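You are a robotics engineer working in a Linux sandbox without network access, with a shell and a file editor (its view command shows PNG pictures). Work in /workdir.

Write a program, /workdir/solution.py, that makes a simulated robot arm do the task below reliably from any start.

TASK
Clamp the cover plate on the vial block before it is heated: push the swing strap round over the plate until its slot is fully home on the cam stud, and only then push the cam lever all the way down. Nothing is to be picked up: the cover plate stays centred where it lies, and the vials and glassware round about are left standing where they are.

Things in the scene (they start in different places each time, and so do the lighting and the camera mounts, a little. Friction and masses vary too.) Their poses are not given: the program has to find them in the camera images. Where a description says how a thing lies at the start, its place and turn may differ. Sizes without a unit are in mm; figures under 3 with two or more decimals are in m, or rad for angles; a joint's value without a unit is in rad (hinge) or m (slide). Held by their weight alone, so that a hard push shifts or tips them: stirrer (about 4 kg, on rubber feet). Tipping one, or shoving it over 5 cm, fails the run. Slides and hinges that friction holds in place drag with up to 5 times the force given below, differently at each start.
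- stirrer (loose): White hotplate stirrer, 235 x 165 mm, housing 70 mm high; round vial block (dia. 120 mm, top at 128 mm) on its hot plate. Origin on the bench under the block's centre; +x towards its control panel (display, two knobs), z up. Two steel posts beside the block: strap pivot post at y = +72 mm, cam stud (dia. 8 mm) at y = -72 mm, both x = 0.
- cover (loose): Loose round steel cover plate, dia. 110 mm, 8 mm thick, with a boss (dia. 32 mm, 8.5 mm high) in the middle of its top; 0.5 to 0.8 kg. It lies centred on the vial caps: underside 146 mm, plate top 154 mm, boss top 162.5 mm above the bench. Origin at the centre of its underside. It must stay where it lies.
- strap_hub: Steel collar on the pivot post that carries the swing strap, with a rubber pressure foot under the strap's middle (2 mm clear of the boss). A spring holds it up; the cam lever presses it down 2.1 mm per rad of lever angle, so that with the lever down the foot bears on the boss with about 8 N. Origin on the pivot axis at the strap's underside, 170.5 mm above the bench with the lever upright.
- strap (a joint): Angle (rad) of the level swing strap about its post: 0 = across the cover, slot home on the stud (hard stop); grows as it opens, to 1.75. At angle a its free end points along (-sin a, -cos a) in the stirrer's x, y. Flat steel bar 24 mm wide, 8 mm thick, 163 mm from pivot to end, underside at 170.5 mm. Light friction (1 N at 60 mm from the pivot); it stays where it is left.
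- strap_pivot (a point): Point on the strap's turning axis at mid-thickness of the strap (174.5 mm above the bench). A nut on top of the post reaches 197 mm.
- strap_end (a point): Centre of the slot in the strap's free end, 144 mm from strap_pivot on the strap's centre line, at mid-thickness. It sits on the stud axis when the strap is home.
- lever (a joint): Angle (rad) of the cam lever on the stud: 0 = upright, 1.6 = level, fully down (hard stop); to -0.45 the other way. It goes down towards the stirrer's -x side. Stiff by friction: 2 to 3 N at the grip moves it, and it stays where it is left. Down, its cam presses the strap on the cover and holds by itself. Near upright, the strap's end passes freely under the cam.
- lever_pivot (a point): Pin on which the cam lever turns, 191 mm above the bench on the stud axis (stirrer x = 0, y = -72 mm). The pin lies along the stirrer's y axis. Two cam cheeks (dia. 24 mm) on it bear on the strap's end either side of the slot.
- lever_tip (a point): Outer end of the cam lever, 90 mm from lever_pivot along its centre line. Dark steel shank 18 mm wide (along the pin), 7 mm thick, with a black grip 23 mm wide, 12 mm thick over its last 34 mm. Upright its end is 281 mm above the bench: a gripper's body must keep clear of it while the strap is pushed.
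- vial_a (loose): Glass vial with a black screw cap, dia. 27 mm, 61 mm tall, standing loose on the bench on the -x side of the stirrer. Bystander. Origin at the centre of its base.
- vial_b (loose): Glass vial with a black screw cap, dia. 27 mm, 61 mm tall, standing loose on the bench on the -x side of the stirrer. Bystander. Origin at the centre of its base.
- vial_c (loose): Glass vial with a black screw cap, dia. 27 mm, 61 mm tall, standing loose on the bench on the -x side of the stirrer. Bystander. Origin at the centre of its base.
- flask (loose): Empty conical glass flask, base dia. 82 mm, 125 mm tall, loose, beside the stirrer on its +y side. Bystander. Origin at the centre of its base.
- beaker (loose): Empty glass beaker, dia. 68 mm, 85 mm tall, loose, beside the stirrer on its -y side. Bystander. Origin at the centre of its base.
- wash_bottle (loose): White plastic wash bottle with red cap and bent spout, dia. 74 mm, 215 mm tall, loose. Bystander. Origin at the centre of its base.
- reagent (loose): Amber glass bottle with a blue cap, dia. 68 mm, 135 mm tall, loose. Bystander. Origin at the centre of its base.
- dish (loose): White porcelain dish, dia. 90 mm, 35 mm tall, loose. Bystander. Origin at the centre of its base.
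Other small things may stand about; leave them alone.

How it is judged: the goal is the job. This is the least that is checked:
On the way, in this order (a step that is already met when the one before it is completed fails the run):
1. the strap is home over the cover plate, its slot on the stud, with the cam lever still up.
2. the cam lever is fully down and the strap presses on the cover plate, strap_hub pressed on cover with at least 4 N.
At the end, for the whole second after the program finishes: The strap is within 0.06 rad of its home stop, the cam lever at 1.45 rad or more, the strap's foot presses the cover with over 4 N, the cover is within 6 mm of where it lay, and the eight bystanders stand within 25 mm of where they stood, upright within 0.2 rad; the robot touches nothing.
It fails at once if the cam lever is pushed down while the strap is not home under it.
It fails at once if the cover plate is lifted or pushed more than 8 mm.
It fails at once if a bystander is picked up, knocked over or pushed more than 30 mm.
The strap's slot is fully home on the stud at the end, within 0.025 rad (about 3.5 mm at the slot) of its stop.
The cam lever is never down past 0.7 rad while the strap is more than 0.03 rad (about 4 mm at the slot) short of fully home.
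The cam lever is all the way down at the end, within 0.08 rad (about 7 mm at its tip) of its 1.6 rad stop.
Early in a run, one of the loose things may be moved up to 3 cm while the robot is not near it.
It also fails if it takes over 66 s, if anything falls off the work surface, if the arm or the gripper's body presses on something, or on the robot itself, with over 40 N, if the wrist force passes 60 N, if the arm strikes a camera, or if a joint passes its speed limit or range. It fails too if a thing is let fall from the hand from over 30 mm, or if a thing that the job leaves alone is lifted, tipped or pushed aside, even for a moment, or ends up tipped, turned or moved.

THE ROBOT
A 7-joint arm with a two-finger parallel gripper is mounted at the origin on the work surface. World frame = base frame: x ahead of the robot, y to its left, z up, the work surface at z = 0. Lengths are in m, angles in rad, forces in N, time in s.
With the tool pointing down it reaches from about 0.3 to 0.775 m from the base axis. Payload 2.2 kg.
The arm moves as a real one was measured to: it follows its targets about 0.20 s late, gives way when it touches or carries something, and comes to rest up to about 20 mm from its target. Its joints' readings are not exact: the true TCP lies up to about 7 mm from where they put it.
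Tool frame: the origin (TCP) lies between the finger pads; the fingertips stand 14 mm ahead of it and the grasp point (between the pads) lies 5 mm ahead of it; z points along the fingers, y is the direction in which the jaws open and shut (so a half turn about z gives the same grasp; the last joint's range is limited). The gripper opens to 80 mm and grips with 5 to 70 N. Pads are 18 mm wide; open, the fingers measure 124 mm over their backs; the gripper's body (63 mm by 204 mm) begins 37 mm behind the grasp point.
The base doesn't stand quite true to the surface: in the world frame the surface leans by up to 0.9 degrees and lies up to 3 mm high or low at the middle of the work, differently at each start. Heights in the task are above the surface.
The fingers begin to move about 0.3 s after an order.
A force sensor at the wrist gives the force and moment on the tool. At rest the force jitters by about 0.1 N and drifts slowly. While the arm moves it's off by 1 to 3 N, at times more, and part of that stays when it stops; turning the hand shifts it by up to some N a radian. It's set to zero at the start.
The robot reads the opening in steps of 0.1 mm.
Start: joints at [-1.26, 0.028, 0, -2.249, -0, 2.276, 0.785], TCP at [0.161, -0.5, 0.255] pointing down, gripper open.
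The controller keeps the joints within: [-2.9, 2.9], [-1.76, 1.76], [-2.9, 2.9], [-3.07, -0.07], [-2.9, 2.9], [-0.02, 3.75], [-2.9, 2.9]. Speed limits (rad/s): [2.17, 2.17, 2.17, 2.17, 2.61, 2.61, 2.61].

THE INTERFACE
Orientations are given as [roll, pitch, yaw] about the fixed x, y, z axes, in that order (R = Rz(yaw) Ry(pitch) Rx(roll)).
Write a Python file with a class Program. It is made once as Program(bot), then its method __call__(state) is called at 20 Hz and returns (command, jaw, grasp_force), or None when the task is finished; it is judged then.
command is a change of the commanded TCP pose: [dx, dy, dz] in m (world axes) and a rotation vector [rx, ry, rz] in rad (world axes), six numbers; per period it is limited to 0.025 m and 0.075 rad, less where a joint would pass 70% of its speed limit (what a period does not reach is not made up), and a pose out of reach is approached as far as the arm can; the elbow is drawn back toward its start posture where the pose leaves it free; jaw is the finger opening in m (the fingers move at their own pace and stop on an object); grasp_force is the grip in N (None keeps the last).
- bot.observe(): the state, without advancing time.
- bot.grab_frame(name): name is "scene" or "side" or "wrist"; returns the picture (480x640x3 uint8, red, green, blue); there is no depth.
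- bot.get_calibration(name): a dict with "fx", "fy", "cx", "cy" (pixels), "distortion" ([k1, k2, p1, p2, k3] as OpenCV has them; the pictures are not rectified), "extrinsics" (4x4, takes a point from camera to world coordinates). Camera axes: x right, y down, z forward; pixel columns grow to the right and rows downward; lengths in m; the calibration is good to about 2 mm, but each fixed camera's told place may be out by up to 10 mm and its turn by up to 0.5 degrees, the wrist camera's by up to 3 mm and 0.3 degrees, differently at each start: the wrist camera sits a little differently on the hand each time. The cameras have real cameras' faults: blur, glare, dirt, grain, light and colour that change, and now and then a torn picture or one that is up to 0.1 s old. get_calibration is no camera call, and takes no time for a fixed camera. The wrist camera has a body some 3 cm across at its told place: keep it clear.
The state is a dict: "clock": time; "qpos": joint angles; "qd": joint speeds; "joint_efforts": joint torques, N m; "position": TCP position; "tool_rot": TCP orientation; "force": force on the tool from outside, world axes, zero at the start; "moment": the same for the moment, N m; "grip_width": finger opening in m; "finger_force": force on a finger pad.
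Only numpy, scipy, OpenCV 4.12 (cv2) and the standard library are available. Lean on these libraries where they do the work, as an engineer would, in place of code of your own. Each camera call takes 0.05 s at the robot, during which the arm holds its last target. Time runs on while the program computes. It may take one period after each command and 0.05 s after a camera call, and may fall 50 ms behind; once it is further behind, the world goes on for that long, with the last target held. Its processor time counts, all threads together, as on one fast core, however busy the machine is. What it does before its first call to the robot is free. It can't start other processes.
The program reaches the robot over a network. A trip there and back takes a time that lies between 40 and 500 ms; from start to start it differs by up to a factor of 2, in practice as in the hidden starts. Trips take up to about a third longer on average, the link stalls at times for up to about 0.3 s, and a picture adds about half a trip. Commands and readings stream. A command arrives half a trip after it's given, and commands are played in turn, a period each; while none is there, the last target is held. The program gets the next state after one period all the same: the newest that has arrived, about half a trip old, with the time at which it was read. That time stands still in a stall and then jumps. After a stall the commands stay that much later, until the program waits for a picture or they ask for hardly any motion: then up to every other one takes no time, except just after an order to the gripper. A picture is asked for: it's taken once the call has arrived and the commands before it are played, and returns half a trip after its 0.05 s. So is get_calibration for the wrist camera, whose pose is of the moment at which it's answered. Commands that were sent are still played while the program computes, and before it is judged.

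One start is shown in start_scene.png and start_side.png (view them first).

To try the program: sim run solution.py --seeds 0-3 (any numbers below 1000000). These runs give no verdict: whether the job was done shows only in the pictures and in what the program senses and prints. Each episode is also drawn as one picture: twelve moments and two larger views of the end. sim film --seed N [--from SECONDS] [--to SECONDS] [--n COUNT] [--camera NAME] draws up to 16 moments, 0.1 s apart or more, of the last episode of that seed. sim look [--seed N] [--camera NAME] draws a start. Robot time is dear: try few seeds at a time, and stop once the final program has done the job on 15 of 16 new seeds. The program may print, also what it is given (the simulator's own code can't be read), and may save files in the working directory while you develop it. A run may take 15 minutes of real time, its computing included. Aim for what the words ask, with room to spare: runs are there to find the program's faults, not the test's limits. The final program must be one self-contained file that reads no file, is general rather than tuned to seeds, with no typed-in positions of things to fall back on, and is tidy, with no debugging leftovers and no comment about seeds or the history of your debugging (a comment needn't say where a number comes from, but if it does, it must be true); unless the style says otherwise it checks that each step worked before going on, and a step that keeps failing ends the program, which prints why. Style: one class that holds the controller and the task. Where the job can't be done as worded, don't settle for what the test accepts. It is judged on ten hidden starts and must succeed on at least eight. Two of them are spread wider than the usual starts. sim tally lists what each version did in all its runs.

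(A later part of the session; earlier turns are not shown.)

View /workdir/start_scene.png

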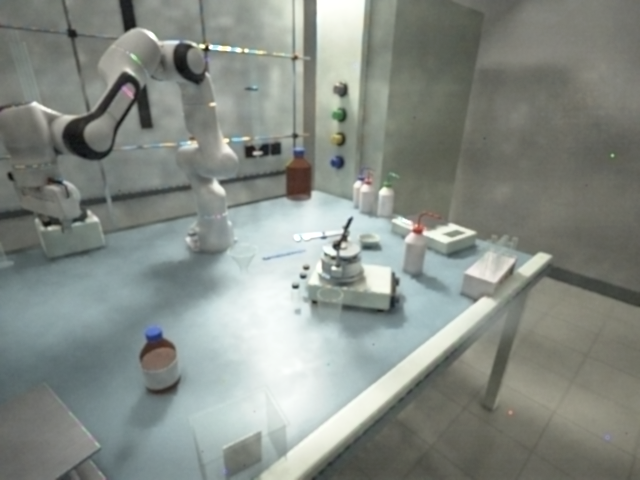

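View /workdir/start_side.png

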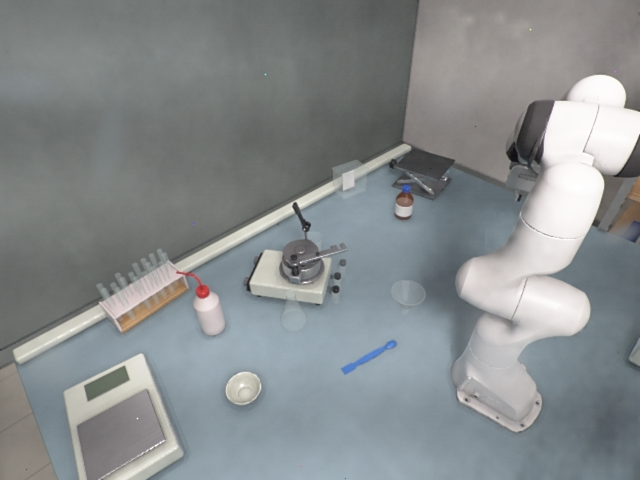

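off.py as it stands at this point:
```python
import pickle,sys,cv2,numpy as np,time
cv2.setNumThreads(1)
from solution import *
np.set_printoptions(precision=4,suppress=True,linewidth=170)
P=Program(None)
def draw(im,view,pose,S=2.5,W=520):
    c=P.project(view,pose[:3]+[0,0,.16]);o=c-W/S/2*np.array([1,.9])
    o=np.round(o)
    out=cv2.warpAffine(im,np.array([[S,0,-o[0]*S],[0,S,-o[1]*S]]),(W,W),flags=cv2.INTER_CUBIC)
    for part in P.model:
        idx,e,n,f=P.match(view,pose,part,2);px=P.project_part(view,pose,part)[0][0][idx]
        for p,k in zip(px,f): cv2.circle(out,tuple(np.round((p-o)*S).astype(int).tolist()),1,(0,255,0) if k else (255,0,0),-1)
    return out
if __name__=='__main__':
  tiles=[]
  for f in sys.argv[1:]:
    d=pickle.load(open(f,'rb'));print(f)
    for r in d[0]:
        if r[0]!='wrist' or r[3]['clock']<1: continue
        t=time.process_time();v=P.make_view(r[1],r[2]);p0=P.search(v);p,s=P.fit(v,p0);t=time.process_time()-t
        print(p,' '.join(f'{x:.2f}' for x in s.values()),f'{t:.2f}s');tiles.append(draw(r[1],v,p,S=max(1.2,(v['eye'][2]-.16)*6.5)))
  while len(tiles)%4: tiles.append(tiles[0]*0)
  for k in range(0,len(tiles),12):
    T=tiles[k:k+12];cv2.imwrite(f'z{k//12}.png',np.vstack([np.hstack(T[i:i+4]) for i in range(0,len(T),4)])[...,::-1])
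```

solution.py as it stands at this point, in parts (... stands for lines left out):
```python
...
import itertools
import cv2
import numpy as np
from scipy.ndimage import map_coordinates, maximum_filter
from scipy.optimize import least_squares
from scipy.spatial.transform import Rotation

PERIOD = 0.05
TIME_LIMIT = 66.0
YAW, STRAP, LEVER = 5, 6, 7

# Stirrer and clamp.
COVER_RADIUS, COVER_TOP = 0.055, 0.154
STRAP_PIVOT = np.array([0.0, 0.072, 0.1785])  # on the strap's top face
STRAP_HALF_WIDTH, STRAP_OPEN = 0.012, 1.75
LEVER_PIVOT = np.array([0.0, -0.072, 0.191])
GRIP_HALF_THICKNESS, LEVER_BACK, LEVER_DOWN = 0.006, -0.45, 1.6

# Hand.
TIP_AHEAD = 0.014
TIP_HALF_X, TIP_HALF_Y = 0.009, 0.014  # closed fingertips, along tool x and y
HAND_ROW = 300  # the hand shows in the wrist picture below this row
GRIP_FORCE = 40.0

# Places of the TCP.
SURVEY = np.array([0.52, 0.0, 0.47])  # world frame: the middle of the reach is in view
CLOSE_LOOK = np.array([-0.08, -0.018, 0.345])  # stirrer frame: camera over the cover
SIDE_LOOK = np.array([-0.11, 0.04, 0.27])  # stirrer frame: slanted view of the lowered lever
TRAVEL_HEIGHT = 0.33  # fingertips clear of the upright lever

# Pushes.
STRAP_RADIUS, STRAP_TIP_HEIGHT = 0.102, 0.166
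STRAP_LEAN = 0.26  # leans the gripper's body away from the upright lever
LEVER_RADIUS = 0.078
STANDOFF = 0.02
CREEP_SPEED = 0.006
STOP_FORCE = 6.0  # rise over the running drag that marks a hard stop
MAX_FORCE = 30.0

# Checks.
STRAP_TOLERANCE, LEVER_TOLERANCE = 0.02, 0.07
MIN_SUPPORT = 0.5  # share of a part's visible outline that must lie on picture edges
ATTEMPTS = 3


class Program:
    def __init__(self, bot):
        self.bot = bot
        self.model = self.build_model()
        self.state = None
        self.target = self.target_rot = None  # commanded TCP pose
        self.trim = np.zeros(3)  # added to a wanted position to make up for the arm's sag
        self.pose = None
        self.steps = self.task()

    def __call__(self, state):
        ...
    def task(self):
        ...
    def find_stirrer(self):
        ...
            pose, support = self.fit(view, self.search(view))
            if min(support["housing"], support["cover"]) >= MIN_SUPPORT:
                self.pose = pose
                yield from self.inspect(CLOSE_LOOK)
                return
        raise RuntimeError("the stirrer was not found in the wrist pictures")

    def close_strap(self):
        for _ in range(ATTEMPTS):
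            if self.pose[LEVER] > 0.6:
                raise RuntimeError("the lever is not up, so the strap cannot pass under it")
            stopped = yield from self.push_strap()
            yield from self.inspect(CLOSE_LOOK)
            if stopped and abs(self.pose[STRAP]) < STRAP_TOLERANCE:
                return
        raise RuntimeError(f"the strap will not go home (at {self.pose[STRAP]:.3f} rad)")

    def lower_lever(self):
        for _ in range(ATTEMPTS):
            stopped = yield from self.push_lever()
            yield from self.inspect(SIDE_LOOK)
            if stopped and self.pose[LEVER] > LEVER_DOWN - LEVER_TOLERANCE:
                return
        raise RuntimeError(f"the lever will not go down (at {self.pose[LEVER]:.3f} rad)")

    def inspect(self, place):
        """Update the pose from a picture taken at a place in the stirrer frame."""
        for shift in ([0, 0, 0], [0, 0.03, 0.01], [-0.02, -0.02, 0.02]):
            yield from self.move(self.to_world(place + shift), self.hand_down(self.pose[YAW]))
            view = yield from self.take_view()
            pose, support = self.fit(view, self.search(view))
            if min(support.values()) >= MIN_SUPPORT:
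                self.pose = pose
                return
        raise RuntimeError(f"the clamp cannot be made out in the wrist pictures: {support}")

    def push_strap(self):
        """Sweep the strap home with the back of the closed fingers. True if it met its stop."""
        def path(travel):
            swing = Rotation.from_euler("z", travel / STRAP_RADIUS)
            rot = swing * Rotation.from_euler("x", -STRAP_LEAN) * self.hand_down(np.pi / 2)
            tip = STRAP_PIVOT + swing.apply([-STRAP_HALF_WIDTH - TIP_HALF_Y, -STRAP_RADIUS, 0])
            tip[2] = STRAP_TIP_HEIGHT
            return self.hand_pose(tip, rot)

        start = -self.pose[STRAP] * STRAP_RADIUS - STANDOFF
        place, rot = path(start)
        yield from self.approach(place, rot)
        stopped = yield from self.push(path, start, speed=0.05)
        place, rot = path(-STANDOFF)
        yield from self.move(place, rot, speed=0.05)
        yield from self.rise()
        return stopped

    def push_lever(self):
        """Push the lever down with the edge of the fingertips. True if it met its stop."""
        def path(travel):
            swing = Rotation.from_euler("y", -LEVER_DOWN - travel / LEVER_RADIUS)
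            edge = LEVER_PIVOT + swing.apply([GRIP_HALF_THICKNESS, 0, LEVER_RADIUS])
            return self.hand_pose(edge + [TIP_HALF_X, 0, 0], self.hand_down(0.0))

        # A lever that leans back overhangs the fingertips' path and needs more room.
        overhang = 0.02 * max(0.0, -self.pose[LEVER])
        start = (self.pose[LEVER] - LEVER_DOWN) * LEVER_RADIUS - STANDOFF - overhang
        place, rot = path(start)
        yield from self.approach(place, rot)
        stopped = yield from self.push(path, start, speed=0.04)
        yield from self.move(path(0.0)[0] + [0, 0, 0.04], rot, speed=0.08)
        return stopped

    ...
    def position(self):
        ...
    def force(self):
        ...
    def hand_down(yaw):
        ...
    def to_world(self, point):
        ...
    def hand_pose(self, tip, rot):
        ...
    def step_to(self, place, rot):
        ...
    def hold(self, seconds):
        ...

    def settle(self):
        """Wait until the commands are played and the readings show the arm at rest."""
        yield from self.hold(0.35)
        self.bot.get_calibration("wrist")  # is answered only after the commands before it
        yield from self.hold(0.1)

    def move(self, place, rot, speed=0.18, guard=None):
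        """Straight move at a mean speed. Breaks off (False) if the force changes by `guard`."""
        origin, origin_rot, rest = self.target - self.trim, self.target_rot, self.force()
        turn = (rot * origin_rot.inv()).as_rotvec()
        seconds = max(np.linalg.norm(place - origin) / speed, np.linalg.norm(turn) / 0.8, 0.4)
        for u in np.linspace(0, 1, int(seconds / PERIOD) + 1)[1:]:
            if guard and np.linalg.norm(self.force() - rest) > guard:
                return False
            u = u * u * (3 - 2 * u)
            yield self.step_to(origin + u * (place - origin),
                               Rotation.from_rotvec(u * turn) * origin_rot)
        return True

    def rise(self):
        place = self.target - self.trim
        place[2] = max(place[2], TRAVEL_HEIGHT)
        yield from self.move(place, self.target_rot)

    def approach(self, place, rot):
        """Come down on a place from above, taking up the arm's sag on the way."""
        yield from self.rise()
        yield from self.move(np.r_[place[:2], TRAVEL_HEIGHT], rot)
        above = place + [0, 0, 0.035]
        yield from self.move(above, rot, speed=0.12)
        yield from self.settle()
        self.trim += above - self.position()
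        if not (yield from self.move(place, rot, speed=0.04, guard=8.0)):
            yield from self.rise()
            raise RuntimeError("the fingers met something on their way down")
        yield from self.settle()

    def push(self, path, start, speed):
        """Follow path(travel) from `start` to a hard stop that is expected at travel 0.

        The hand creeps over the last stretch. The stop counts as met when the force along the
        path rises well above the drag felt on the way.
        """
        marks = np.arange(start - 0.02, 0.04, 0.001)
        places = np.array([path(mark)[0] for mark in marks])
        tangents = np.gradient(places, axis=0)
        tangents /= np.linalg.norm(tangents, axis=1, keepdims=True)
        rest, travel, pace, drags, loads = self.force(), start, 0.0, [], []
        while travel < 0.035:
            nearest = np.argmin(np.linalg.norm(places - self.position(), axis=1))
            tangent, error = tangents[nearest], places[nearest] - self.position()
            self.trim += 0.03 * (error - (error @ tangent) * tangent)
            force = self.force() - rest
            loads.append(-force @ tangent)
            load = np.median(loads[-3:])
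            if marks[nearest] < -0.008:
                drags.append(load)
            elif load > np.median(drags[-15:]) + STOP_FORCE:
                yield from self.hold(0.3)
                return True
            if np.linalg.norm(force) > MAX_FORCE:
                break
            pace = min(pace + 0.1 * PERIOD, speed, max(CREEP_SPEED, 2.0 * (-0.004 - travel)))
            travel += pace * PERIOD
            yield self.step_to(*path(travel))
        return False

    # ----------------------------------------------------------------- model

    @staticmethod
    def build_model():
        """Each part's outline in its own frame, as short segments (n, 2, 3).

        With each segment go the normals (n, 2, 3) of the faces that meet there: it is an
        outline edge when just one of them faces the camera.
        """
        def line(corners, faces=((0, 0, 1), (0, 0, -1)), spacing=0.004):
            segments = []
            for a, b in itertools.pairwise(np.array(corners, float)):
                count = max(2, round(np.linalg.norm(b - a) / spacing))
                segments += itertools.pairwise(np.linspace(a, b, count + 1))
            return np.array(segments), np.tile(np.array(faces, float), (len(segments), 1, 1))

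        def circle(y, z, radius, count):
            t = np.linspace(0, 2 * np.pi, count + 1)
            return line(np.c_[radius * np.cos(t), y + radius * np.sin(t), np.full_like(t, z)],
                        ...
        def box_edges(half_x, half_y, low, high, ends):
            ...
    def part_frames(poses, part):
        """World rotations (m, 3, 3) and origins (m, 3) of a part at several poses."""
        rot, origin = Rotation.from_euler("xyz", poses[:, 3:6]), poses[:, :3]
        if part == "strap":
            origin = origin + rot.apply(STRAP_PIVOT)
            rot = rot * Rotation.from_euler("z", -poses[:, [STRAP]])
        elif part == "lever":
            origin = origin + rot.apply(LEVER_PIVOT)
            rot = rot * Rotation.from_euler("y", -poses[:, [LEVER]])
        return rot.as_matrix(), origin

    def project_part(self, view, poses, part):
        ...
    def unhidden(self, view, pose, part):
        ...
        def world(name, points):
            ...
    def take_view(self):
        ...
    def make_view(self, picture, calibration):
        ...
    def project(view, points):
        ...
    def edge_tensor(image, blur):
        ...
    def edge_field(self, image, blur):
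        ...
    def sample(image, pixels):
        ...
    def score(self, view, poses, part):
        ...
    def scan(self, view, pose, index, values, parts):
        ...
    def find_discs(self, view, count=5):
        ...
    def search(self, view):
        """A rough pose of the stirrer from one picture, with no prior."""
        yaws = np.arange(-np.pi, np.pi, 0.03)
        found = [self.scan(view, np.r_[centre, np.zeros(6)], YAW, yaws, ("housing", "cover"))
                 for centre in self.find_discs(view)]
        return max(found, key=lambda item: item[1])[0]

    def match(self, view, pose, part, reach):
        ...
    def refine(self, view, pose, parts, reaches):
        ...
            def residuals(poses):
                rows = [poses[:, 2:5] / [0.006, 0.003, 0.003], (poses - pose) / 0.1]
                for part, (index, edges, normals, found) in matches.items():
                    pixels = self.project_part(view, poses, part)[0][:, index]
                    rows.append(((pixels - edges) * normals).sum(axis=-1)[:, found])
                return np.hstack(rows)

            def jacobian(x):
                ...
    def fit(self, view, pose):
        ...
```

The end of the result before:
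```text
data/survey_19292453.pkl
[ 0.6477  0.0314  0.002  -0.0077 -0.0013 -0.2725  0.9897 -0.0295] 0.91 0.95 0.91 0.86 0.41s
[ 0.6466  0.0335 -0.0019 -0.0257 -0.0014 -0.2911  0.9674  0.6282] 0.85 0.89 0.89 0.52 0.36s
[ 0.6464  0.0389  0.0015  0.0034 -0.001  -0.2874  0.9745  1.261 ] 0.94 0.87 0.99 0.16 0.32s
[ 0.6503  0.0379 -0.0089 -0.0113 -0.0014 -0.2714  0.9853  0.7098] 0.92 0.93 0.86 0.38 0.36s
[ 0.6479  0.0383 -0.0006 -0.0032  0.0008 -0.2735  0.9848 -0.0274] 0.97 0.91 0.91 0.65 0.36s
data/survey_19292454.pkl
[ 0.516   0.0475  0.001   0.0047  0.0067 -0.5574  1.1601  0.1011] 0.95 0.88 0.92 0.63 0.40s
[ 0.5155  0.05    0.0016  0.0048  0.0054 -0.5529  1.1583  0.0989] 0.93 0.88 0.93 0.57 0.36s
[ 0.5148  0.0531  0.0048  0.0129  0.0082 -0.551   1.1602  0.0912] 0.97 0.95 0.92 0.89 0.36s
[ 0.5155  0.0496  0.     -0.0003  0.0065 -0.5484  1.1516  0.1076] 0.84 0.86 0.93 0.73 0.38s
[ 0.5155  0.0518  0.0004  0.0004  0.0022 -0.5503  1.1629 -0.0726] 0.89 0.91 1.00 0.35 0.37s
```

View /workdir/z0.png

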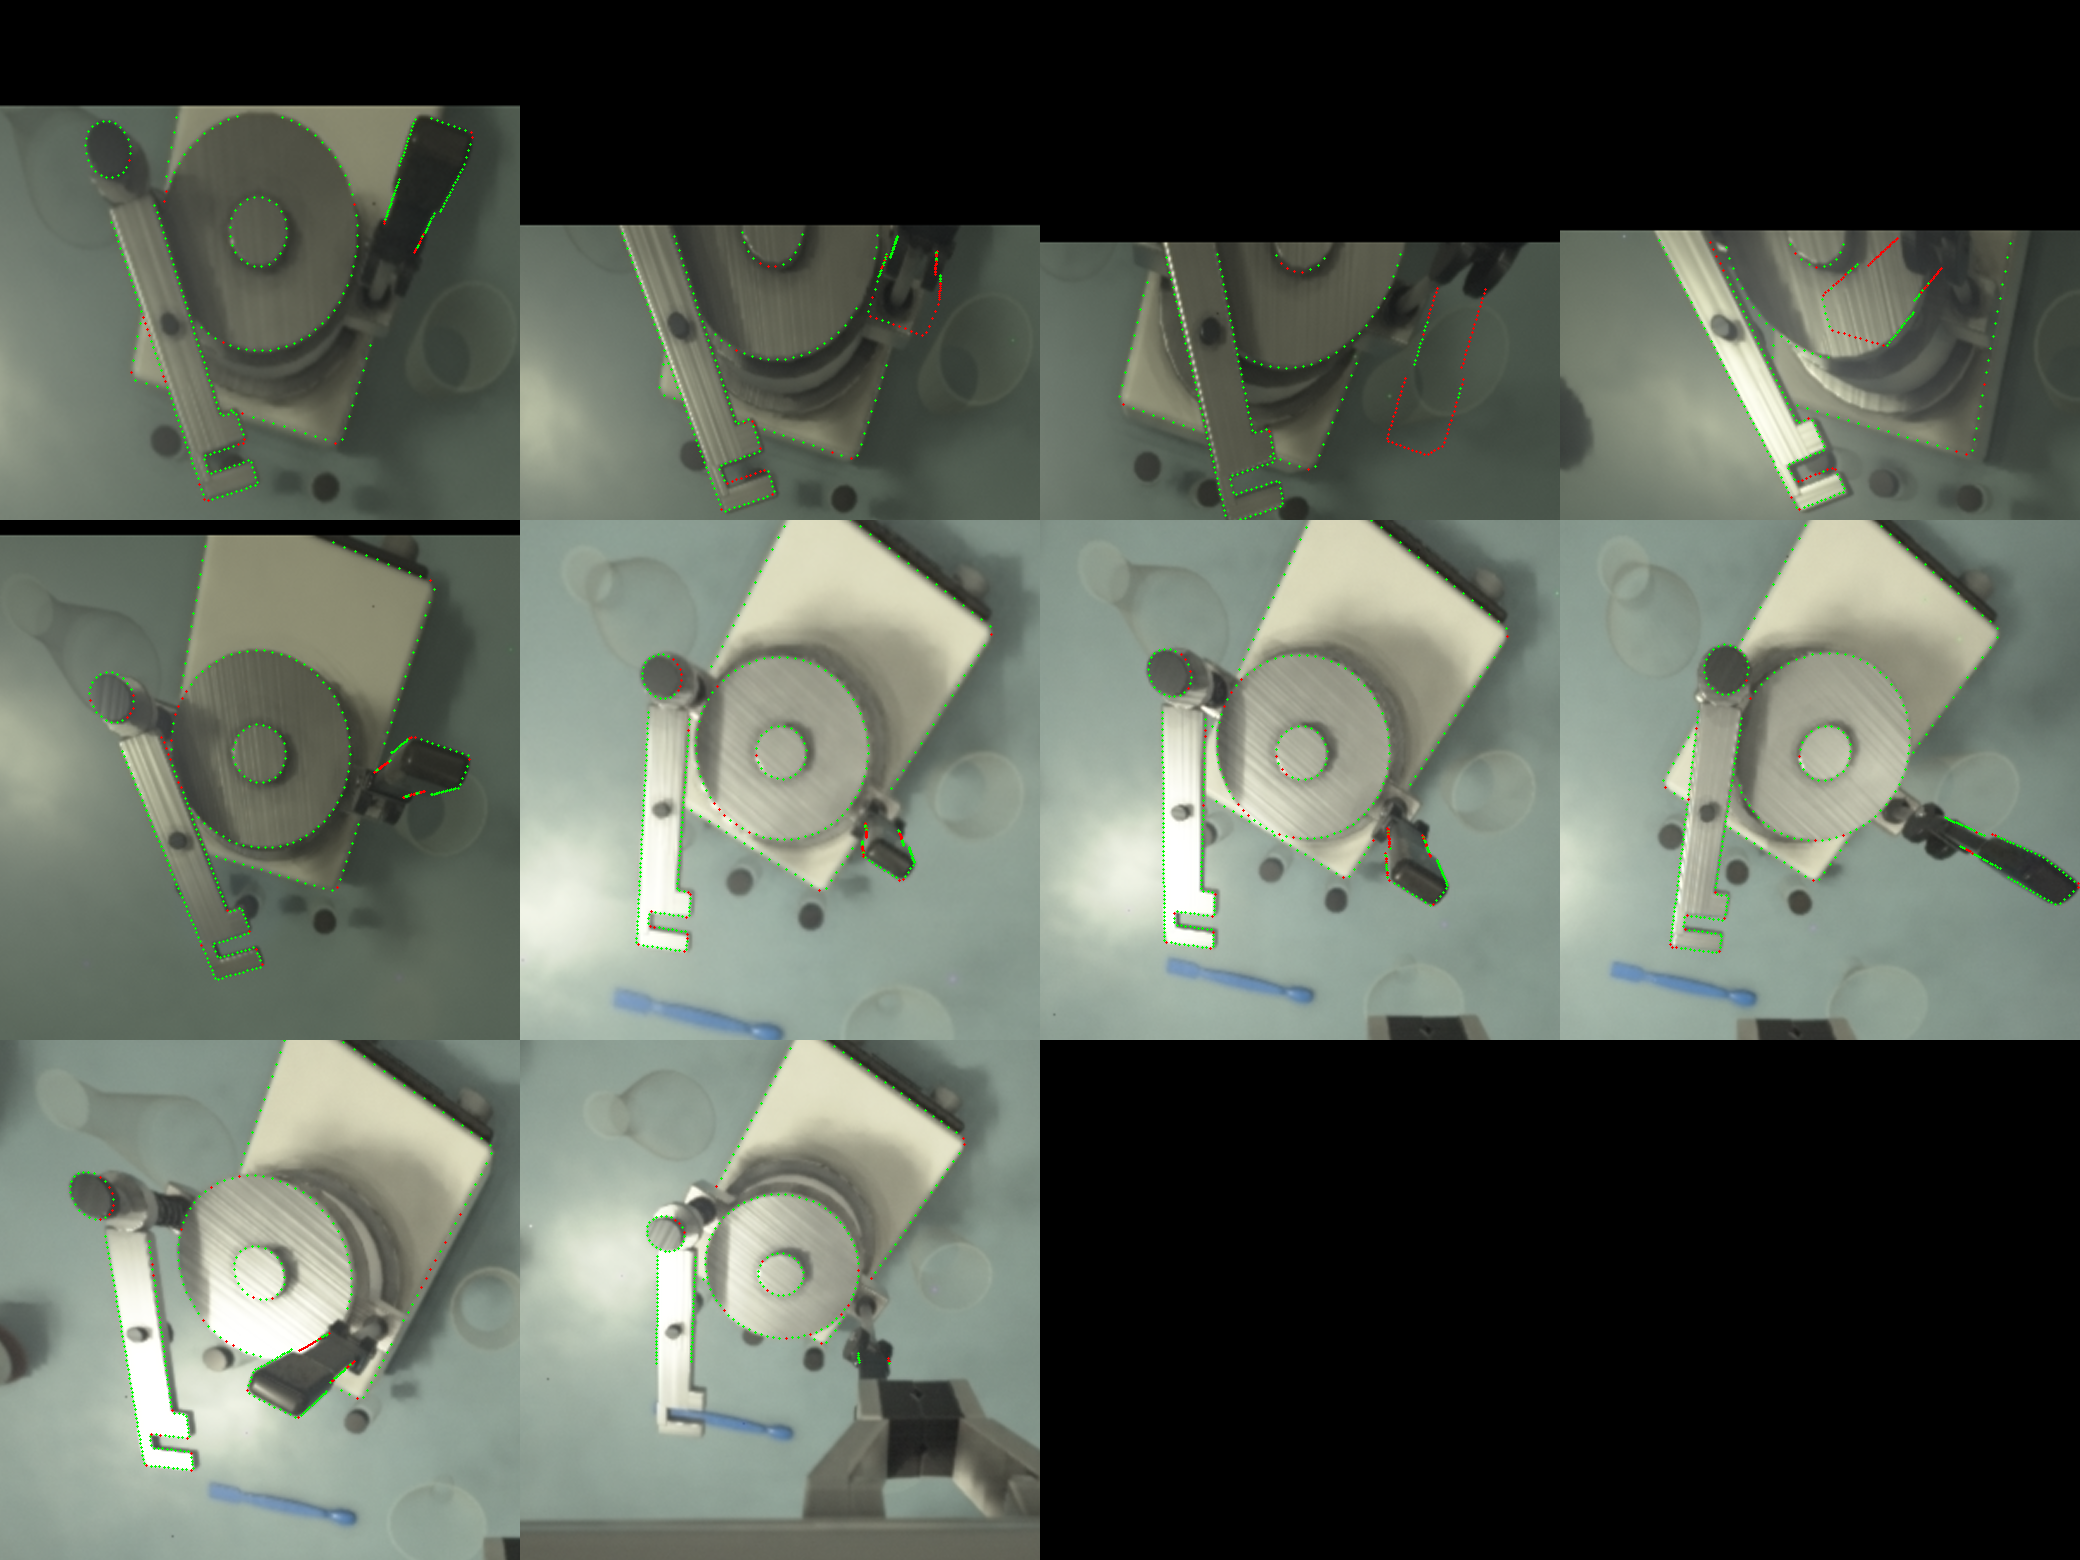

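```bash
cd /workdir; sed -i 's/CLOSE_LOOK = np.array(\[-0.08, -0.018, 0.345\])/CLOSE_LOOK = np.array([-0.08, 0.015, 0.345])/' solution.py
cat > wrap.txt <<'E'

import pickle, os
np.set_printoptions(precision=4,suppress=True,linewidth=170)
Base=Program
class Program(Base):
    def __init__(s,bot):
        s.rec=[];s.log=[];s.phase='';s.pushes=[];super().__init__(bot)
    def make_view(s,im,c):
        s.rec.append(('wrist',im,c,dict(s.state)));return super().make_view(im,c)
    def fit(s,v,p):
        r=super().fit(v,p);print(f"{s.state['clock']:.1f}",r[0],' '.join(f'{x:.2f}' for x in r[1].values()));return r
    def push(s,path,start,*a,**k):
        i=len(s.log);m=np.arange(start-.02,.04,.00025);r=yield from super().push(path,start,*a,**k)
        pl=np.array([path(x)[0] for x in m]);s.pushes.append((i,len(s.log),m,pl))
        n=np.argmin(np.linalg.norm(pl-s.position(),axis=1))
        print(f"{s.state['clock']:.1f} push",r,'end travel mm',round(m[n]*1e3,1),'dF',s.force()-s.log[i][0]['force']);return r
    def __call__(s,st):
        r=super().__call__(st);s.log.append((dict(st),s.target.copy(),s.trim.copy()))
        if r is None:
            tag=os.urandom(3).hex();pickle.dump((s.rec,s.log,s.pushes),open(f'data/r_{tag}.pkl','wb'));print('saved',tag)
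        return r
E
cat > pl.py <<'E'
import pickle,sys,cv2,numpy as np
rows=[]
for f in sys.argv[1:]:
    rec,log,pushes=pickle.load(open(f,'rb'));T=[]
    for i,j,m,pl in pushes[:3]:
        im=np.full((330,640,3),255,'u1');L=log[i:j+25];tg=np.gradient(pl,axis=0);tg/=np.linalg.norm(tg,axis=1)[:,None]
        D=[]
        for st,t,tr in L:
            n=np.argmin(np.linalg.norm(pl-st['position'],axis=1));k=np.argmin(np.linalg.norm(pl-(t-tr),axis=1));F=st['force']-L[0][0]['force'];e=st['position']-pl[n];e-=e@tg[n]*tg[n]
            D.append([-F@tg[n],np.linalg.norm(F),m[n]*1e3,m[k]*1e3,e[2]*1e3,np.linalg.norm(e[:2])*1e3])
        D=np.array(D)
        for y in range(-20,35,5): cv2.line(im,(0,210-y*6),(640,210-y*6),(220,)*3 if y else (0,0,0));cv2.putText(im,str(y),(0,210-y*6),0,.35,(0,0,0))
        for c,col in enumerate([(0,0,255),(180,180,255),(255,0,0),(255,200,0),(0,160,0),(160,0,160)]):
            cv2.polylines(im,[np.c_[20+np.arange(len(D))*600/len(D),210-D[:,c]*6].astype('i4')],False,col)
        cv2.putText(im,f'{f} {len(D)*.05:.1f}s',(200,15),0,.45,(0,0,0));T.append(im)
    while len(T)<3:T.append(np.zeros((330,640,3),'u1'))
    rows.append(np.hstack(T))
cv2.imwrite('p.png',np.vstack(rows))
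E
cat solution.py wrap.txt > dev.py; sim run dev.py --seeds 0; python3 pl.py data/r_*; python3 off.py data/r_*
```

```text
seed 0: ran (51.14 s, 1.41 s of it while the program computed)
  peaks (forces smoothed over 0.04 s; joint_speed as a share of its limit): {'wrist_N': 11.55, 'joint_speed': 0.45}
  printed:
    3.0 [ 0.5163  0.0485  0.0006  0.0049  0.0015 -0.5547  1.1658  0.092 ] 0.96 0.94 0.92 0.80
    4.9 [ 0.5159  0.0552  0.0033  0.0182  0.0044 -0.5558  1.1588  0.094 ] 0.96 0.91 0.93 0.72
    18.1 push True end travel mm 2.5 dF [-7.5297  3.9225  2.9078]
    22.1 [ 0.5161  0.0534  0.004   0.0116  0.0055 -0.5478  0.0021  0.1053] 0.93 0.84 0.95 0.80
    35.4 push True end travel mm -0.8 dF [-4.2218 -2.5366 10.1762]
    37.3 [ 0.5224  0.051   0.0029  0.0122 -0.0458 -0.5456  0.0134  1.5094] 0.81 0.74 0.86 0.63
    44.9 push True end travel mm -5.8 dF [-5.6332 -0.5421  8.9749]
    46.7 [ 0.515   0.0521  0.0046  0.0004 -0.0024 -1.4583  1.1196  0.6241] 0.22 0.61 0.17 0.22
    48.1 [ 0.5146  0.0562  0.0075  0.007  -0.0022 -0.5395  0.0099  1.6321] 0.88 0.87 0.75 0.40
    49.4 [ 0.4956  0.0644 -0.0024  0.     -0.     -0.8231 -0.0461  0.9395] 0.26 0.49 0.37 0.18
    Stopped at 49.4 s: the clamp cannot be made out in the wrist pictures: {'housing': 0.2641509433962264, 'cover': 0.4888888888888889, 'strap': 0.37, 'lever': 0.18072289156626506}
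    saved e54640
seed 0 drawn, picture: /workdir/pics/film_4_0.png
1 run
data/r_e54640.pkl
[ 0.5163  0.0485  0.0006  0.0049  0.0015 -0.5547  1.1658  0.092 ] 0.96 0.94 0.92 0.80 0.36s
[ 0.5159  0.0552  0.0033  0.0182  0.0044 -0.5558  1.1588  0.094 ] 0.96 0.91 0.93 0.72 0.35s
[ 0.5161  0.0534  0.004   0.0116  0.0055 -0.5478  0.0021  0.1053] 0.93 0.84 0.95 0.80 0.38s
[ 0.5224  0.051   0.0029  0.0122 -0.0458 -0.5456  0.0134  1.5094] 0.81 0.74 0.86 0.63 0.36s
[ 0.515   0.0521  0.0046  0.0004 -0.0024 -1.4583  1.1196  0.6241] 0.22 0.61 0.17 0.22 0.36s
[ 0.5146  0.0562  0.0075  0.007  -0.0022 -0.5395  0.0099  1.6321] 0.88 0.87 0.75 0.40 0.37s
[ 0.4956  0.0644 -0.0024  0.     -0.     -0.8231 -0.0461  0.9395] 0.26 0.49 0.37 0.18 0.34s
```

View /workdir/z0.png

View /workdir/p.png

View /workdir/pics/film_4_0.png

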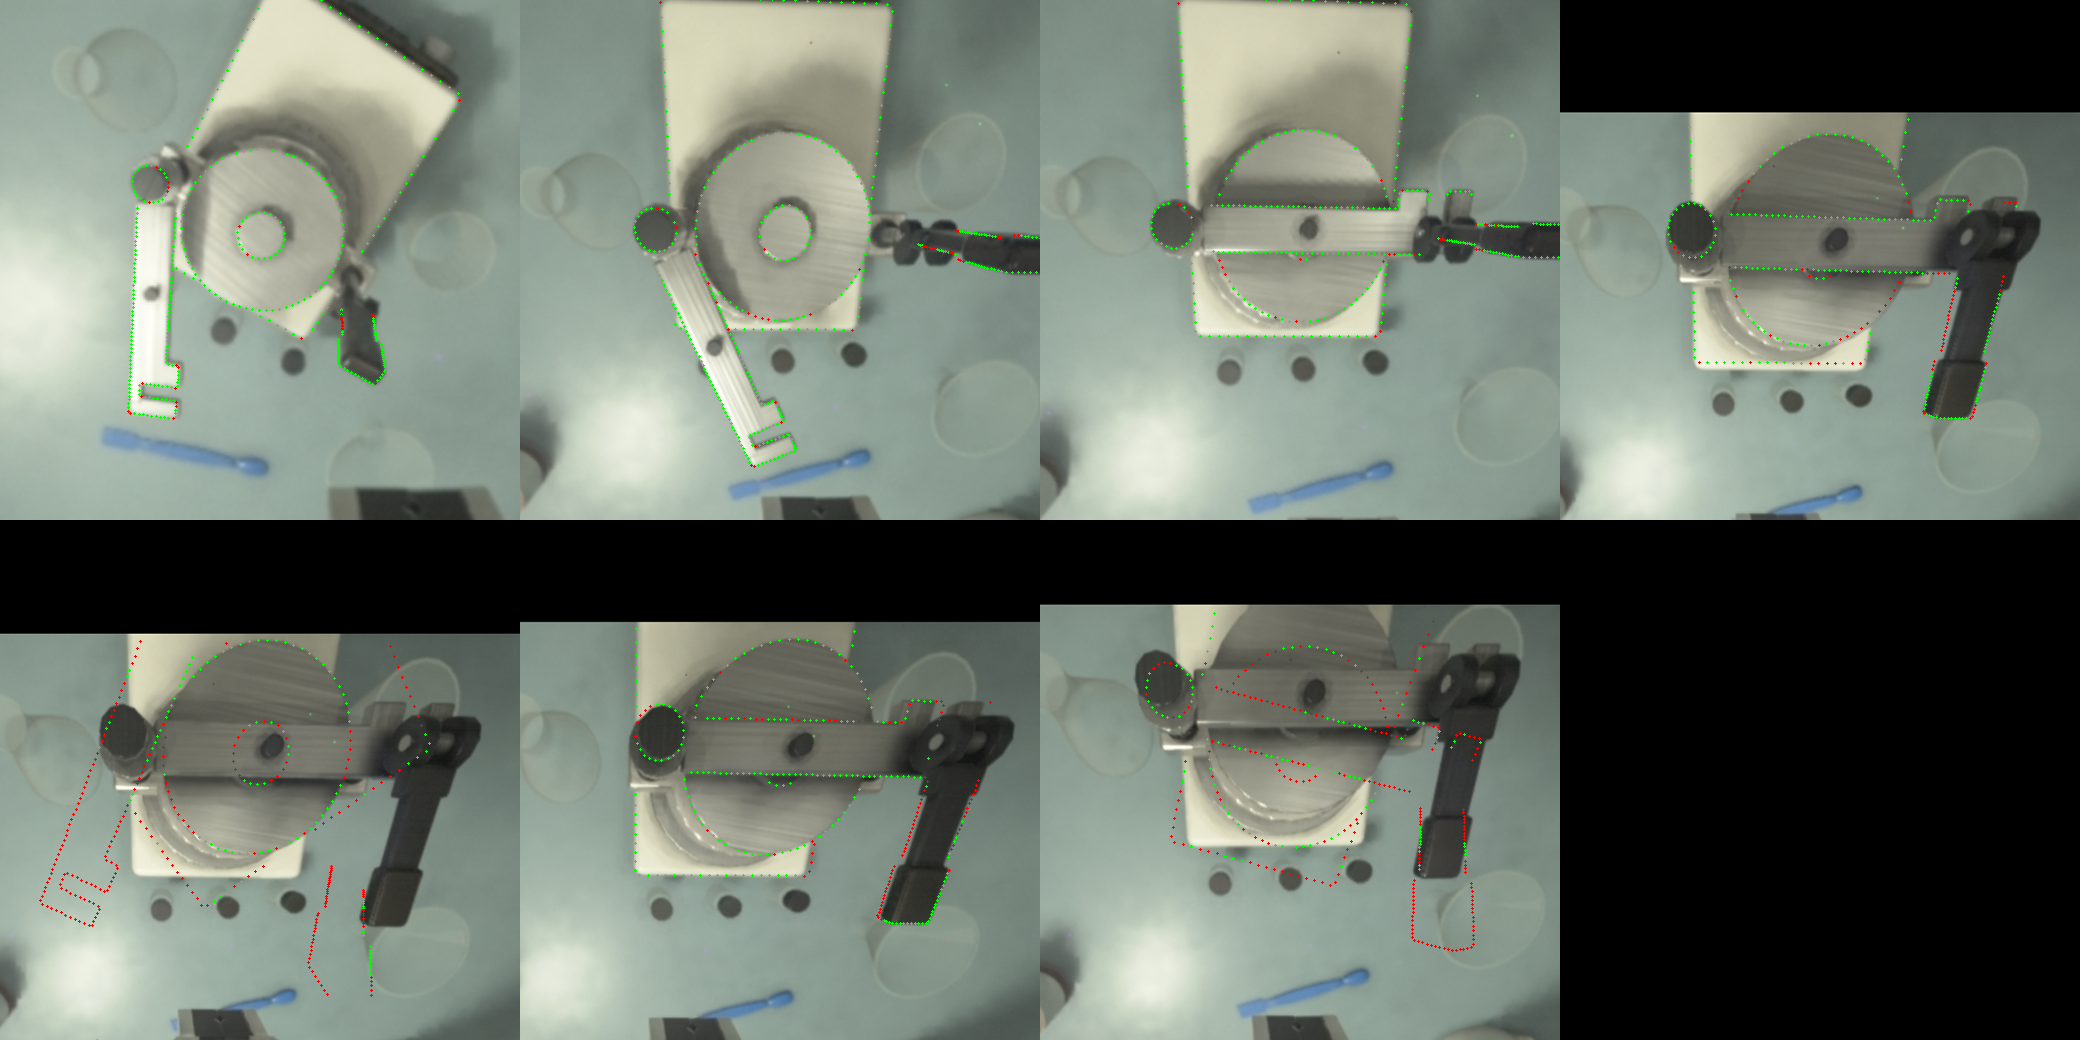

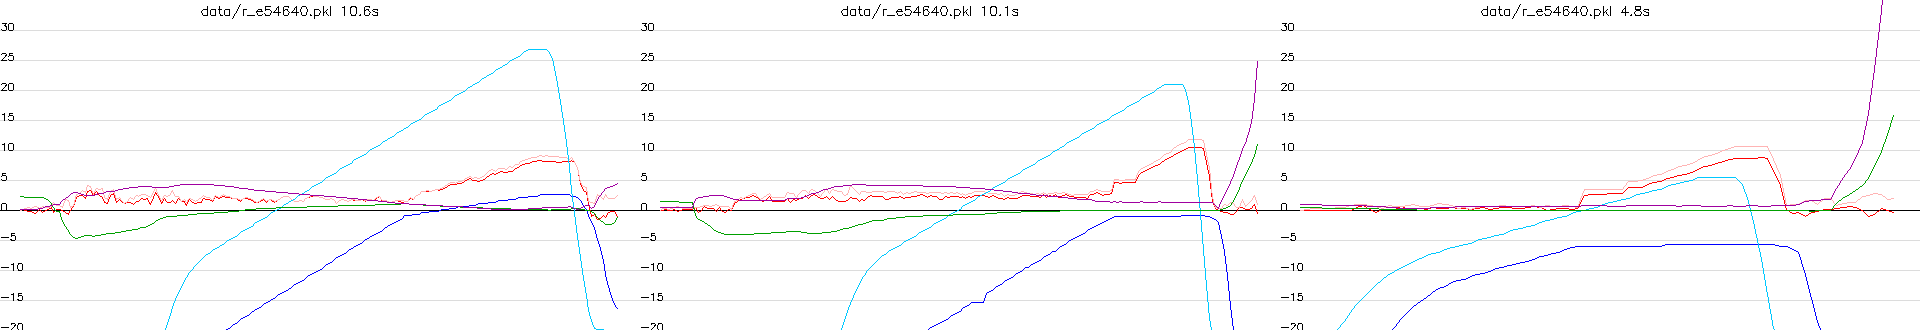

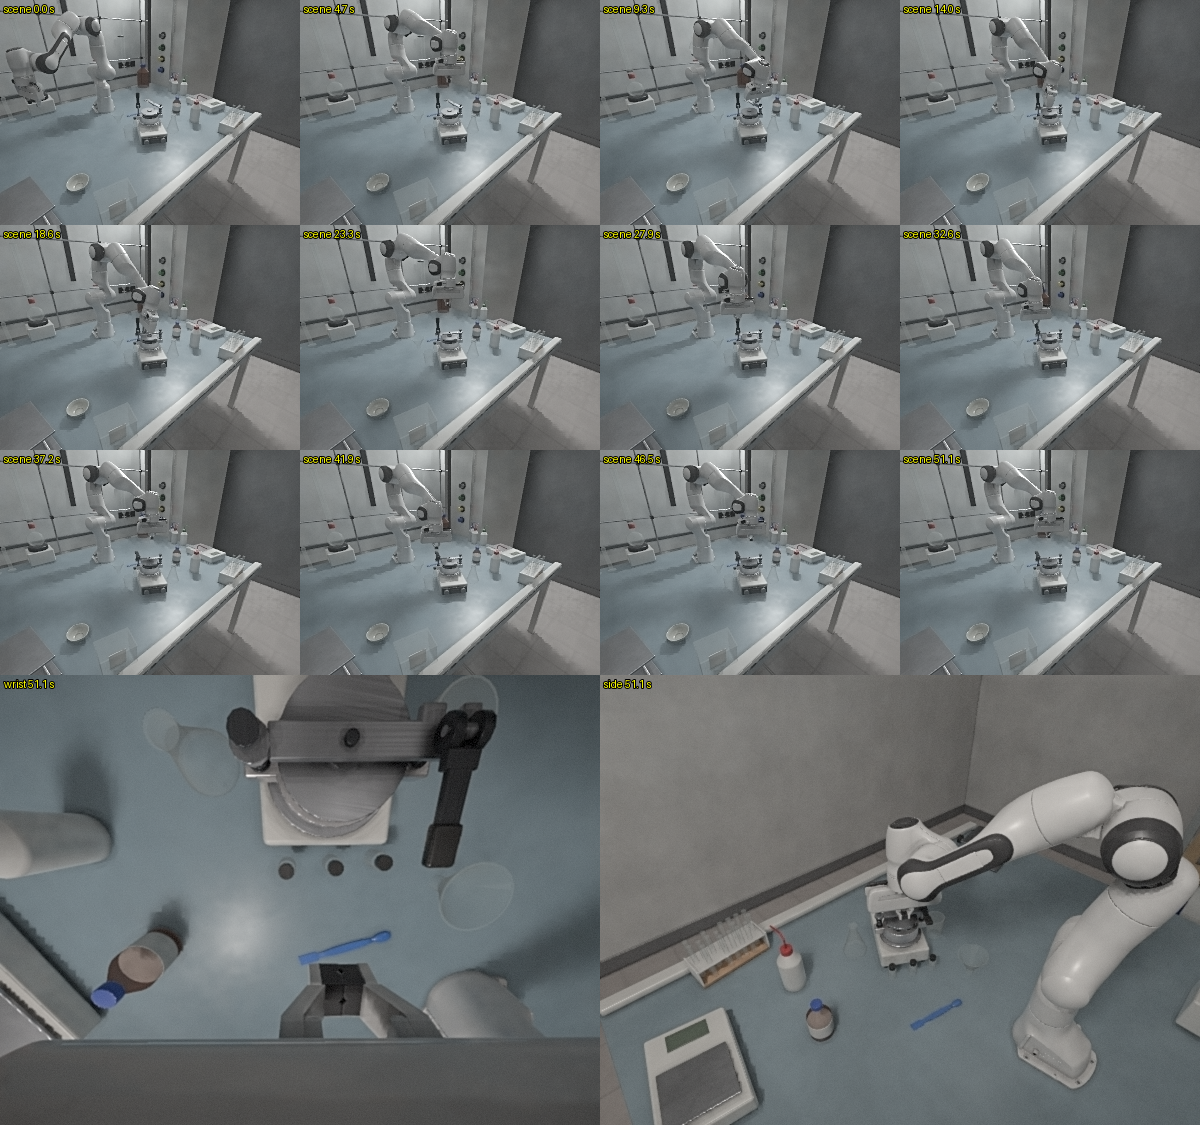

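```bash
cd /workdir; cat > ed.py <<'E'
import re
s=open('solution.py').read()
def rep(a,b):
    global s
    assert s.count(a)==1,a
    s=s.replace(a,b)
def between(a,b,new):
    global s
    i=s.index(a);j=s.index(b,i);s=s[:i]+new+s[j:]
rep("[-0.11, 0.04, 0.27]","[-0.065, 0.06, 0.335]")
rep("0.102, 0.166","0.102, 0.1675")
rep("GRIP_HALF_THICKNESS, LEVER_BACK, LEVER_DOWN = 0.006, -0.45, 1.6\n","GRIP_HALF_THICKNESS, LEVER_BACK, LEVER_DOWN = 0.006, -0.45, 1.6\nCAM_DROP = 0.0021  # how far the strap sinks per rad of the lever\n")
between("CREEP_SPEED =","# Checks","""CREEP_SPEED = 0.012
STOP_ZONE = 0.012  # how far short of its expected place a hard stop may be met
STOP_FORCES = (6.0, 10.0, 14.0)  # rise over the running drag that marks a stop, per attempt
STRAP_MAX_FORCE, LEVER_MAX_FORCE = 18.0, 26.0
MAX_LEAD = 0.08  # how far the target may run ahead of the yielding arm

""")
rep("ATTEMPTS = 3\n","STRAP_DEADLINE, LEVER_DEADLINE = 36.0, 53.0  # an attempt begun later would run out of time\n")
rep("TIME_LIMIT = 66.0\n","")
between("    def close_strap","    def inspect",'''    def close_strap(self):
        for stop_force in STOP_FORCES:
            if self.pose[LEVER] > 0.6:
                raise RuntimeError("the lever is not up, so the strap cannot pass under it")
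            stopped = yield from self.push_strap(stop_force)
            yield from self.inspect(CLOSE_LOOK)
            if stopped and abs(self.pose[STRAP]) < STRAP_TOLERANCE:
                return
            if self.state["clock"] > STRAP_DEADLINE:
                break
        raise RuntimeError(f"the strap is not surely home (seen at {self.pose[STRAP]:.3f} rad)")

    def lower_lever(self):
        for stop_force in STOP_FORCES:
            stopped = yield from self.push_lever(stop_force)
            yield from self.inspect(SIDE_LOOK)
            if stopped and self.pose[LEVER] > LEVER_DOWN - LEVER_TOLERANCE:
                return
            if self.state["clock"] > LEVER_DEADLINE:
                break
        raise RuntimeError(f"the lever is not surely down (seen at {self.pose[LEVER]:.3f} rad)")

''')
rep("def push_strap(self)","def push_strap(self, stop_force)")
rep("def push_lever(self)","def push_lever(self, stop_force)")
between("        place, rot = path(start)\n        yield from self.approach(place, rot)\n        stopped = yield from self.push(path, start, speed=0.05)","    def push_lever","        return (yield from self.push(path, start, stop_force, STRAP_MAX_FORCE))\n\n")
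between("        place, rot = path(start)\n        yield from self.approach(place, rot)\n        stopped = yield from self.push(path, start, speed=0.04)","    # -------","        return (yield from self.push(path, start, stop_force, LEVER_MAX_FORCE))\n\n")
rep("STANDOFF = 0.02\nCREEP_SPEED = 0.012","STANDOFF = 0.02\nPUSH_SPEED, CREEP_SPEED = 0.04, 0.012")
between("    def approach","    # ----------------------------------------------------------------- model",'''    def approach(self, place, rot):
        """Come down on a place from above, taking up the arm's sag. False if the way is blocked."""
        yield from self.move(np.r_[place[:2], TRAVEL_HEIGHT], rot)
        above = place + [0, 0, 0.035]
        yield from self.move(above, rot, speed=0.12)
        yield from self.settle()
        self.trim += above - self.position()
        rest = self.force()
        yield from self.move(place, rot, speed=0.04)
        yield from self.settle()
        return np.linalg.norm(self.force() - rest) < 5.0

    def push(self, path, start, stop_force, max_force):
        """Go to path(start), push along the path, back off and rise. True if a stop was felt."""
        stopped = False
        if (yield from self.approach(*path(start))):
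            stopped, reached = yield from self.follow(path, start, stop_force, max_force)
            yield from self.move(*path(reached - STANDOFF), speed=0.06)
        yield from self.rise()
        return stopped

    def follow(self, path, start, stop_force, max_force):
        """Follow path(travel) to a hard stop that is expected at travel 0.

        The hand creeps over the last stretch, and the stop counts as met when the force along
        the path rises well above the drag felt on the way. Returns whether it was met, and the
        travel that the hand reached.
        """
        marks = np.arange(start - 0.02, 0.03, 0.001)
        places = np.array([path(mark)[0] for mark in marks])
        tangents = np.gradient(places, axis=0)
        tangents /= np.linalg.norm(tangents, axis=1, keepdims=True)
        onward = tangents[np.argmin(abs(marks))]
        rest, travel, pace, loads, drags = self.force(), start, 0.0, [], {0: 0.0}
        while True:
            nearest = np.argmin(np.linalg.norm(places - self.position(), axis=1))
            reached, tangent = marks[nearest], tangents[nearest]
            force = self.force() - rest
            loads.append(-force @ tangent)
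            load = np.median(loads[-3:])
            if reached < -STOP_ZONE:
                drags[nearest] = load
            elif load > np.median(list(drags.values())[-12:]) + stop_force:
                yield from self.hold(0.3)
                return True, reached
            if np.linalg.norm(force) > max_force or travel - reached > MAX_LEAD or reached > 0.02:
                return False, reached

            error = places[nearest] - self.position()
            self.trim += 0.04 * (error - (error @ tangent) * tangent)
            self.trim = np.clip(self.trim, -0.025, 0.025)
            pace = min(pace + 0.1 * PERIOD, PUSH_SPEED, max(CREEP_SPEED, -reached - 0.003))
            travel += pace * PERIOD
            place, rot = path(min(travel, 0.0))
            yield self.step_to(place + max(travel, 0.0) * onward, rot)

''')
rep('''speed=0.18, guard=None):
        """Straight move at a mean speed. Breaks off (False) if the force changes by `guard`."""
        origin, origin_rot, rest = self.target - self.trim, self.target_rot, self.force()''','''speed=0.18):
        """Straight move at a mean speed, easing in and out."""
        origin, origin_rot = self.target - self.trim, self.target_rot''')
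rep("""            if guard and np.linalg.norm(self.force() - rest) > guard:
                return False
""","")
rep("origin_rot)\n        return True\n","origin_rot)\n")
rep("rot.apply(STRAP_PIVOT)","rot.apply(STRAP_PIVOT - poses[:, [LEVER]] * [0, 0, CAM_DROP])")
rep("        self.pose = None\n","        self.pose = np.zeros(8)\n")
between('        """A rough pose of the stirrer from','        return max(found','''        """A rough pose: the best yaw at each disc in view, and at the last known place."""
        yaws = np.arange(-np.pi, np.pi, 0.03)
        found = [self.scan(view, np.r_[centre, self.pose[2:]], YAW, yaws, ("housing", "cover"))
                 for centre in [*self.find_discs(view), self.pose[:2]]]
''')
rep("""                rows = [poses[:, 2:5] / [0.006, 0.003, 0.003], (poses - pose) / 0.1]
""","""                # The tilt goes in as many small terms, which the robust loss cannot discount.
                rows = [np.tile(poses[:, 3:5] / 0.03, 100), (poses - pose) / 0.1]
""")
open('solution.py','w').write(s)
w=open('wrap.txt').read().replace("def push(","def follow(").replace("super().push(","super().follow(")
open('wrap.txt','w').write(w)
E
python3 ed.py; sed -i 's/t=time.process_time();v=/t=time.process_time();v=/; s/p,s=P.fit(v,p0);/p,s=P.fit(v,p0);P.pose=p if min(s.values())>.5 else P.pose;/; s/d=pickle.load(open(f,.rb.));print(f)/d=pickle.load(open(f,"rb"));print(f);P.pose=np.zeros(8)/' off.py; python3 off.py data/*.pkl; cat solution.py wrap.txt > dev.py; sim run dev.py --seeds 1-4
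```

```text
data/r_e54640.pkl
[ 0.5162  0.0482  0.0007  0.0026  0.0013 -0.5531  1.1668  0.0913] 0.96 0.94 0.92 0.78 0.42s
[ 0.5155  0.054   0.0026  0.0082  0.0026 -0.5532  1.1602  0.0931] 0.95 0.90 0.95 0.73 0.40s
[ 0.5163  0.0531  0.0035  0.0072  0.0008 -0.5528 -0.0053  0.0904] 0.93 0.87 0.92 0.75 0.40s
[ 0.5146  0.0547  0.0077  0.003  -0.     -0.544   0.0124  1.6282] 0.82 0.74 0.84 0.43 0.39s
[ 0.5143  0.0549  0.0082 -0.0016 -0.0006 -2.1406  0.9417  1.2121] 0.39 0.62 0.16 0.30 0.38s
[ 0.5143  0.0557  0.0069  0.0036 -0.001  -0.5398  0.0116  1.6281] 0.88 0.87 0.79 0.51 0.38s
[ 0.5139  0.0546  0.0078  0.0031 -0.002  -0.5411  0.0092  1.6387] 0.76 0.76 0.89 0.52 0.37s
data/survey_19292453.pkl
[ 0.6479  0.0319  0.0015 -0.0053 -0.0008 -0.2715  0.9905 -0.0304] 0.91 0.95 0.92 0.88 0.38s
[ 0.6471  0.0366 -0.0027 -0.0017  0.0001 -0.2611  0.9963  0.6279] 0.74 0.85 0.90 0.33 0.38s
[ 0.6462  0.0389  0.0027  0.0032  0.0001 -0.2886  0.971   1.2807] 0.94 0.97 0.99 0.14 0.38s
[ 0.6494  0.0374 -0.0044 -0.0003  0.     -0.2897  0.9736  0.6834] 0.86 0.89 0.75 0.26 0.39s
[ 0.648   0.0384 -0.0005 -0.0027  0.0005 -0.2744  0.9837 -0.0295] 0.97 0.91 0.90 0.66 0.43s
data/survey_19292454.pkl
[ 0.5162  0.0471  0.0009  0.0033  0.0044 -0.557   1.1613  0.0978] 0.95 0.88 0.92 0.61 0.44s
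[ 0.5155  0.0498  0.0017  0.0039  0.0042 -0.5529  1.1588  0.0953] 0.93 0.87 0.93 0.57 0.38s
[ 0.5147  0.0522  0.0044  0.0069  0.0062 -0.5496  1.16    0.0913] 0.99 0.95 0.93 0.86 0.38s
[ 0.5157  0.0494  0.     -0.0003  0.0041 -0.5494  1.1538  0.1013] 0.84 0.84 0.93 0.78 0.40s
[ 0.5156  0.0517  0.0004  0.0002  0.0015 -0.5501  1.1634 -0.0684] 0.89 0.91 0.98 0.30 0.40s
seed 1: ran (33.69 s, 1.04 s of it while the program computed)
  peaks (forces smoothed over 0.04 s; joint_speed as a share of its limit): {'wrist_N': 11.49, 'joint_speed': 0.48}
  printed:
    3.0 [ 0.6618  0.1143 -0.0064 -0.0068  0.0101  0.0663  1.1616 -0.3597] 0.88 0.91 0.91 0.83
    5.1 [ 0.659   0.1188 -0.0021 -0.0012  0.0101  0.0627  1.1607 -0.3375] 0.96 0.95 0.93 0.73
    14.8 push (True, np.float64(0.001609704037899895)) end travel mm 2.6 dF [-10.1184   3.1758   3.3419]
    18.6 [ 0.6581  0.1196 -0.0011 -0.0006  0.0123  0.0641  0.0004 -0.3325] 0.95 0.88 0.90 0.72
    29.4 push (True, np.float64(-0.0013811443415865376)) end travel mm -1.4 dF [-1.8477 -0.3536 11.3091]
    31.9 [ 0.6579  0.1186 -0.0009 -0.0032  0.0102  0.0668  0.0036  1.5783] 0.95 0.88 0.76 0.71
    Clamped at 31.9 s: strap 0.004 rad, lever 1.578 rad.
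    saved 0cb677
seed 2: ran (33.07 s, 0.85 s of it while the program computed)
  peaks (forces smoothed over 0.04 s; joint_speed as a share of its limit): {'wrist_N': 11.97, 'joint_speed': 0.44}
  printed:
    3.0 [ 0.6486  0.0343 -0.0007 -0.0006  0.0007 -0.2782  0.9904 -0.0386] 0.93 0.92 0.90 0.69
    4.9 [ 0.6468  0.0411  0.0006  0.0035 -0.0026 -0.2789  0.9846 -0.0421] 0.91 0.84 0.89 0.88
    14.7 push (True, np.float64(0.004568705875751811)) end travel mm 5.6 dF [-8.8894  2.5207  3.679 ]
    18.4 [ 0.6476  0.0416 -0.0013  0.002  -0.0062 -0.2805 -0.0076 -0.0425] 0.99 0.74 0.91 0.82
    28.5 push (True, np.float64(-0.0029640764679788045)) end travel mm -2.5 dF [-3.0216  0.1113 11.558 ]
    31.0 [ 0.6465  0.0409 -0.0002  0.0037 -0.0028 -0.2767 -0.0036  1.5825] 0.95 0.89 0.89 0.73
    Clamped at 31.0 s: strap -0.004 rad, lever 1.582 rad.
    saved c034b5
seed 3: ran (33.72 s, 1.07 s of it while the program computed)
  peaks (forces smoothed over 0.04 s; joint_speed as a share of its limit): {'wrist_N': 10.33, 'joint_speed': 0.44}
  printed:
    3.0 [ 0.6209 -0.082   0.0033 -0.0021 -0.0013 -0.0166  1.2939 -0.2597] 0.91 0.87 0.88 0.89
    4.8 [ 0.6216 -0.0801 -0.0007 -0.0007 -0.003  -0.014   1.2969 -0.2676] 0.99 0.87 0.93 0.64
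    14.8 push (True, np.float64(0.0017169622709748977)) end travel mm 2.5 dF [-9.6782  3.6989  3.3192]
    18.6 [ 0.622  -0.0798 -0.001   0.0003 -0.0018 -0.0135  0.0163 -0.2609] 0.94 0.80 0.85 0.67
    29.4 push (True, np.float64(-0.00036425781412169345)) end travel mm -0.1 dF [-1.371   1.3374  9.9585]
    31.9 [ 0.6214 -0.0792 -0.0006 -0.0015 -0.009  -0.0156  0.0043  1.5829] 0.96 0.74 0.91 0.70
    Clamped at 31.9 s: strap 0.004 rad, lever 1.583 rad.
    saved 8ec37c
seed 4: ran (33.84 s, 0.94 s of it while the program computed)
  peaks (forces smoothed over 0.04 s; joint_speed as a share of its limit): {'wrist_N': 12.66, 'joint_speed': 0.44}
  printed:
    3.0 [ 0.6777 -0.0418  0.0003 -0.007   0.001  -0.5006  1.3678 -0.1142] 0.95 0.91 0.95 0.93
    4.9 [ 0.6781 -0.0363  0.0005 -0.0015  0.0028 -0.5049  1.3666 -0.0905] 0.96 0.89 0.90 0.87
    15.7 push (True, np.float64(0.0016112301791657013)) end travel mm 2.6 dF [-9.883   5.797   4.2976]
    19.6 [ 0.677  -0.0356  0.0008 -0.0034  0.0028 -0.5008 -0.002  -0.0913] 0.94 0.89 0.94 0.83
    29.6 push (True, np.float64(-0.003750481007060519)) end travel mm -3.8 dF [-2.6102 -1.0738 10.7598]
    32.1 [ 0.6769 -0.0358  0.     -0.0045 -0.0001 -0.4974 -0.0071  1.5805] 0.94 0.88 0.94 0.73
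    Clamped at 32.1 s: strap -0.007 rad, lever 1.581 rad.
    saved 34b846
seed 1 drawn, picture: /workdir/pics/film_8_1.png
seed 2 drawn, picture: /workdir/pics/film_8_2.png
seed 3 drawn, picture: /workdir/pics/film_8_3.png
seed 4 drawn, picture: /workdir/pics/film_8_4.png
4 run
```

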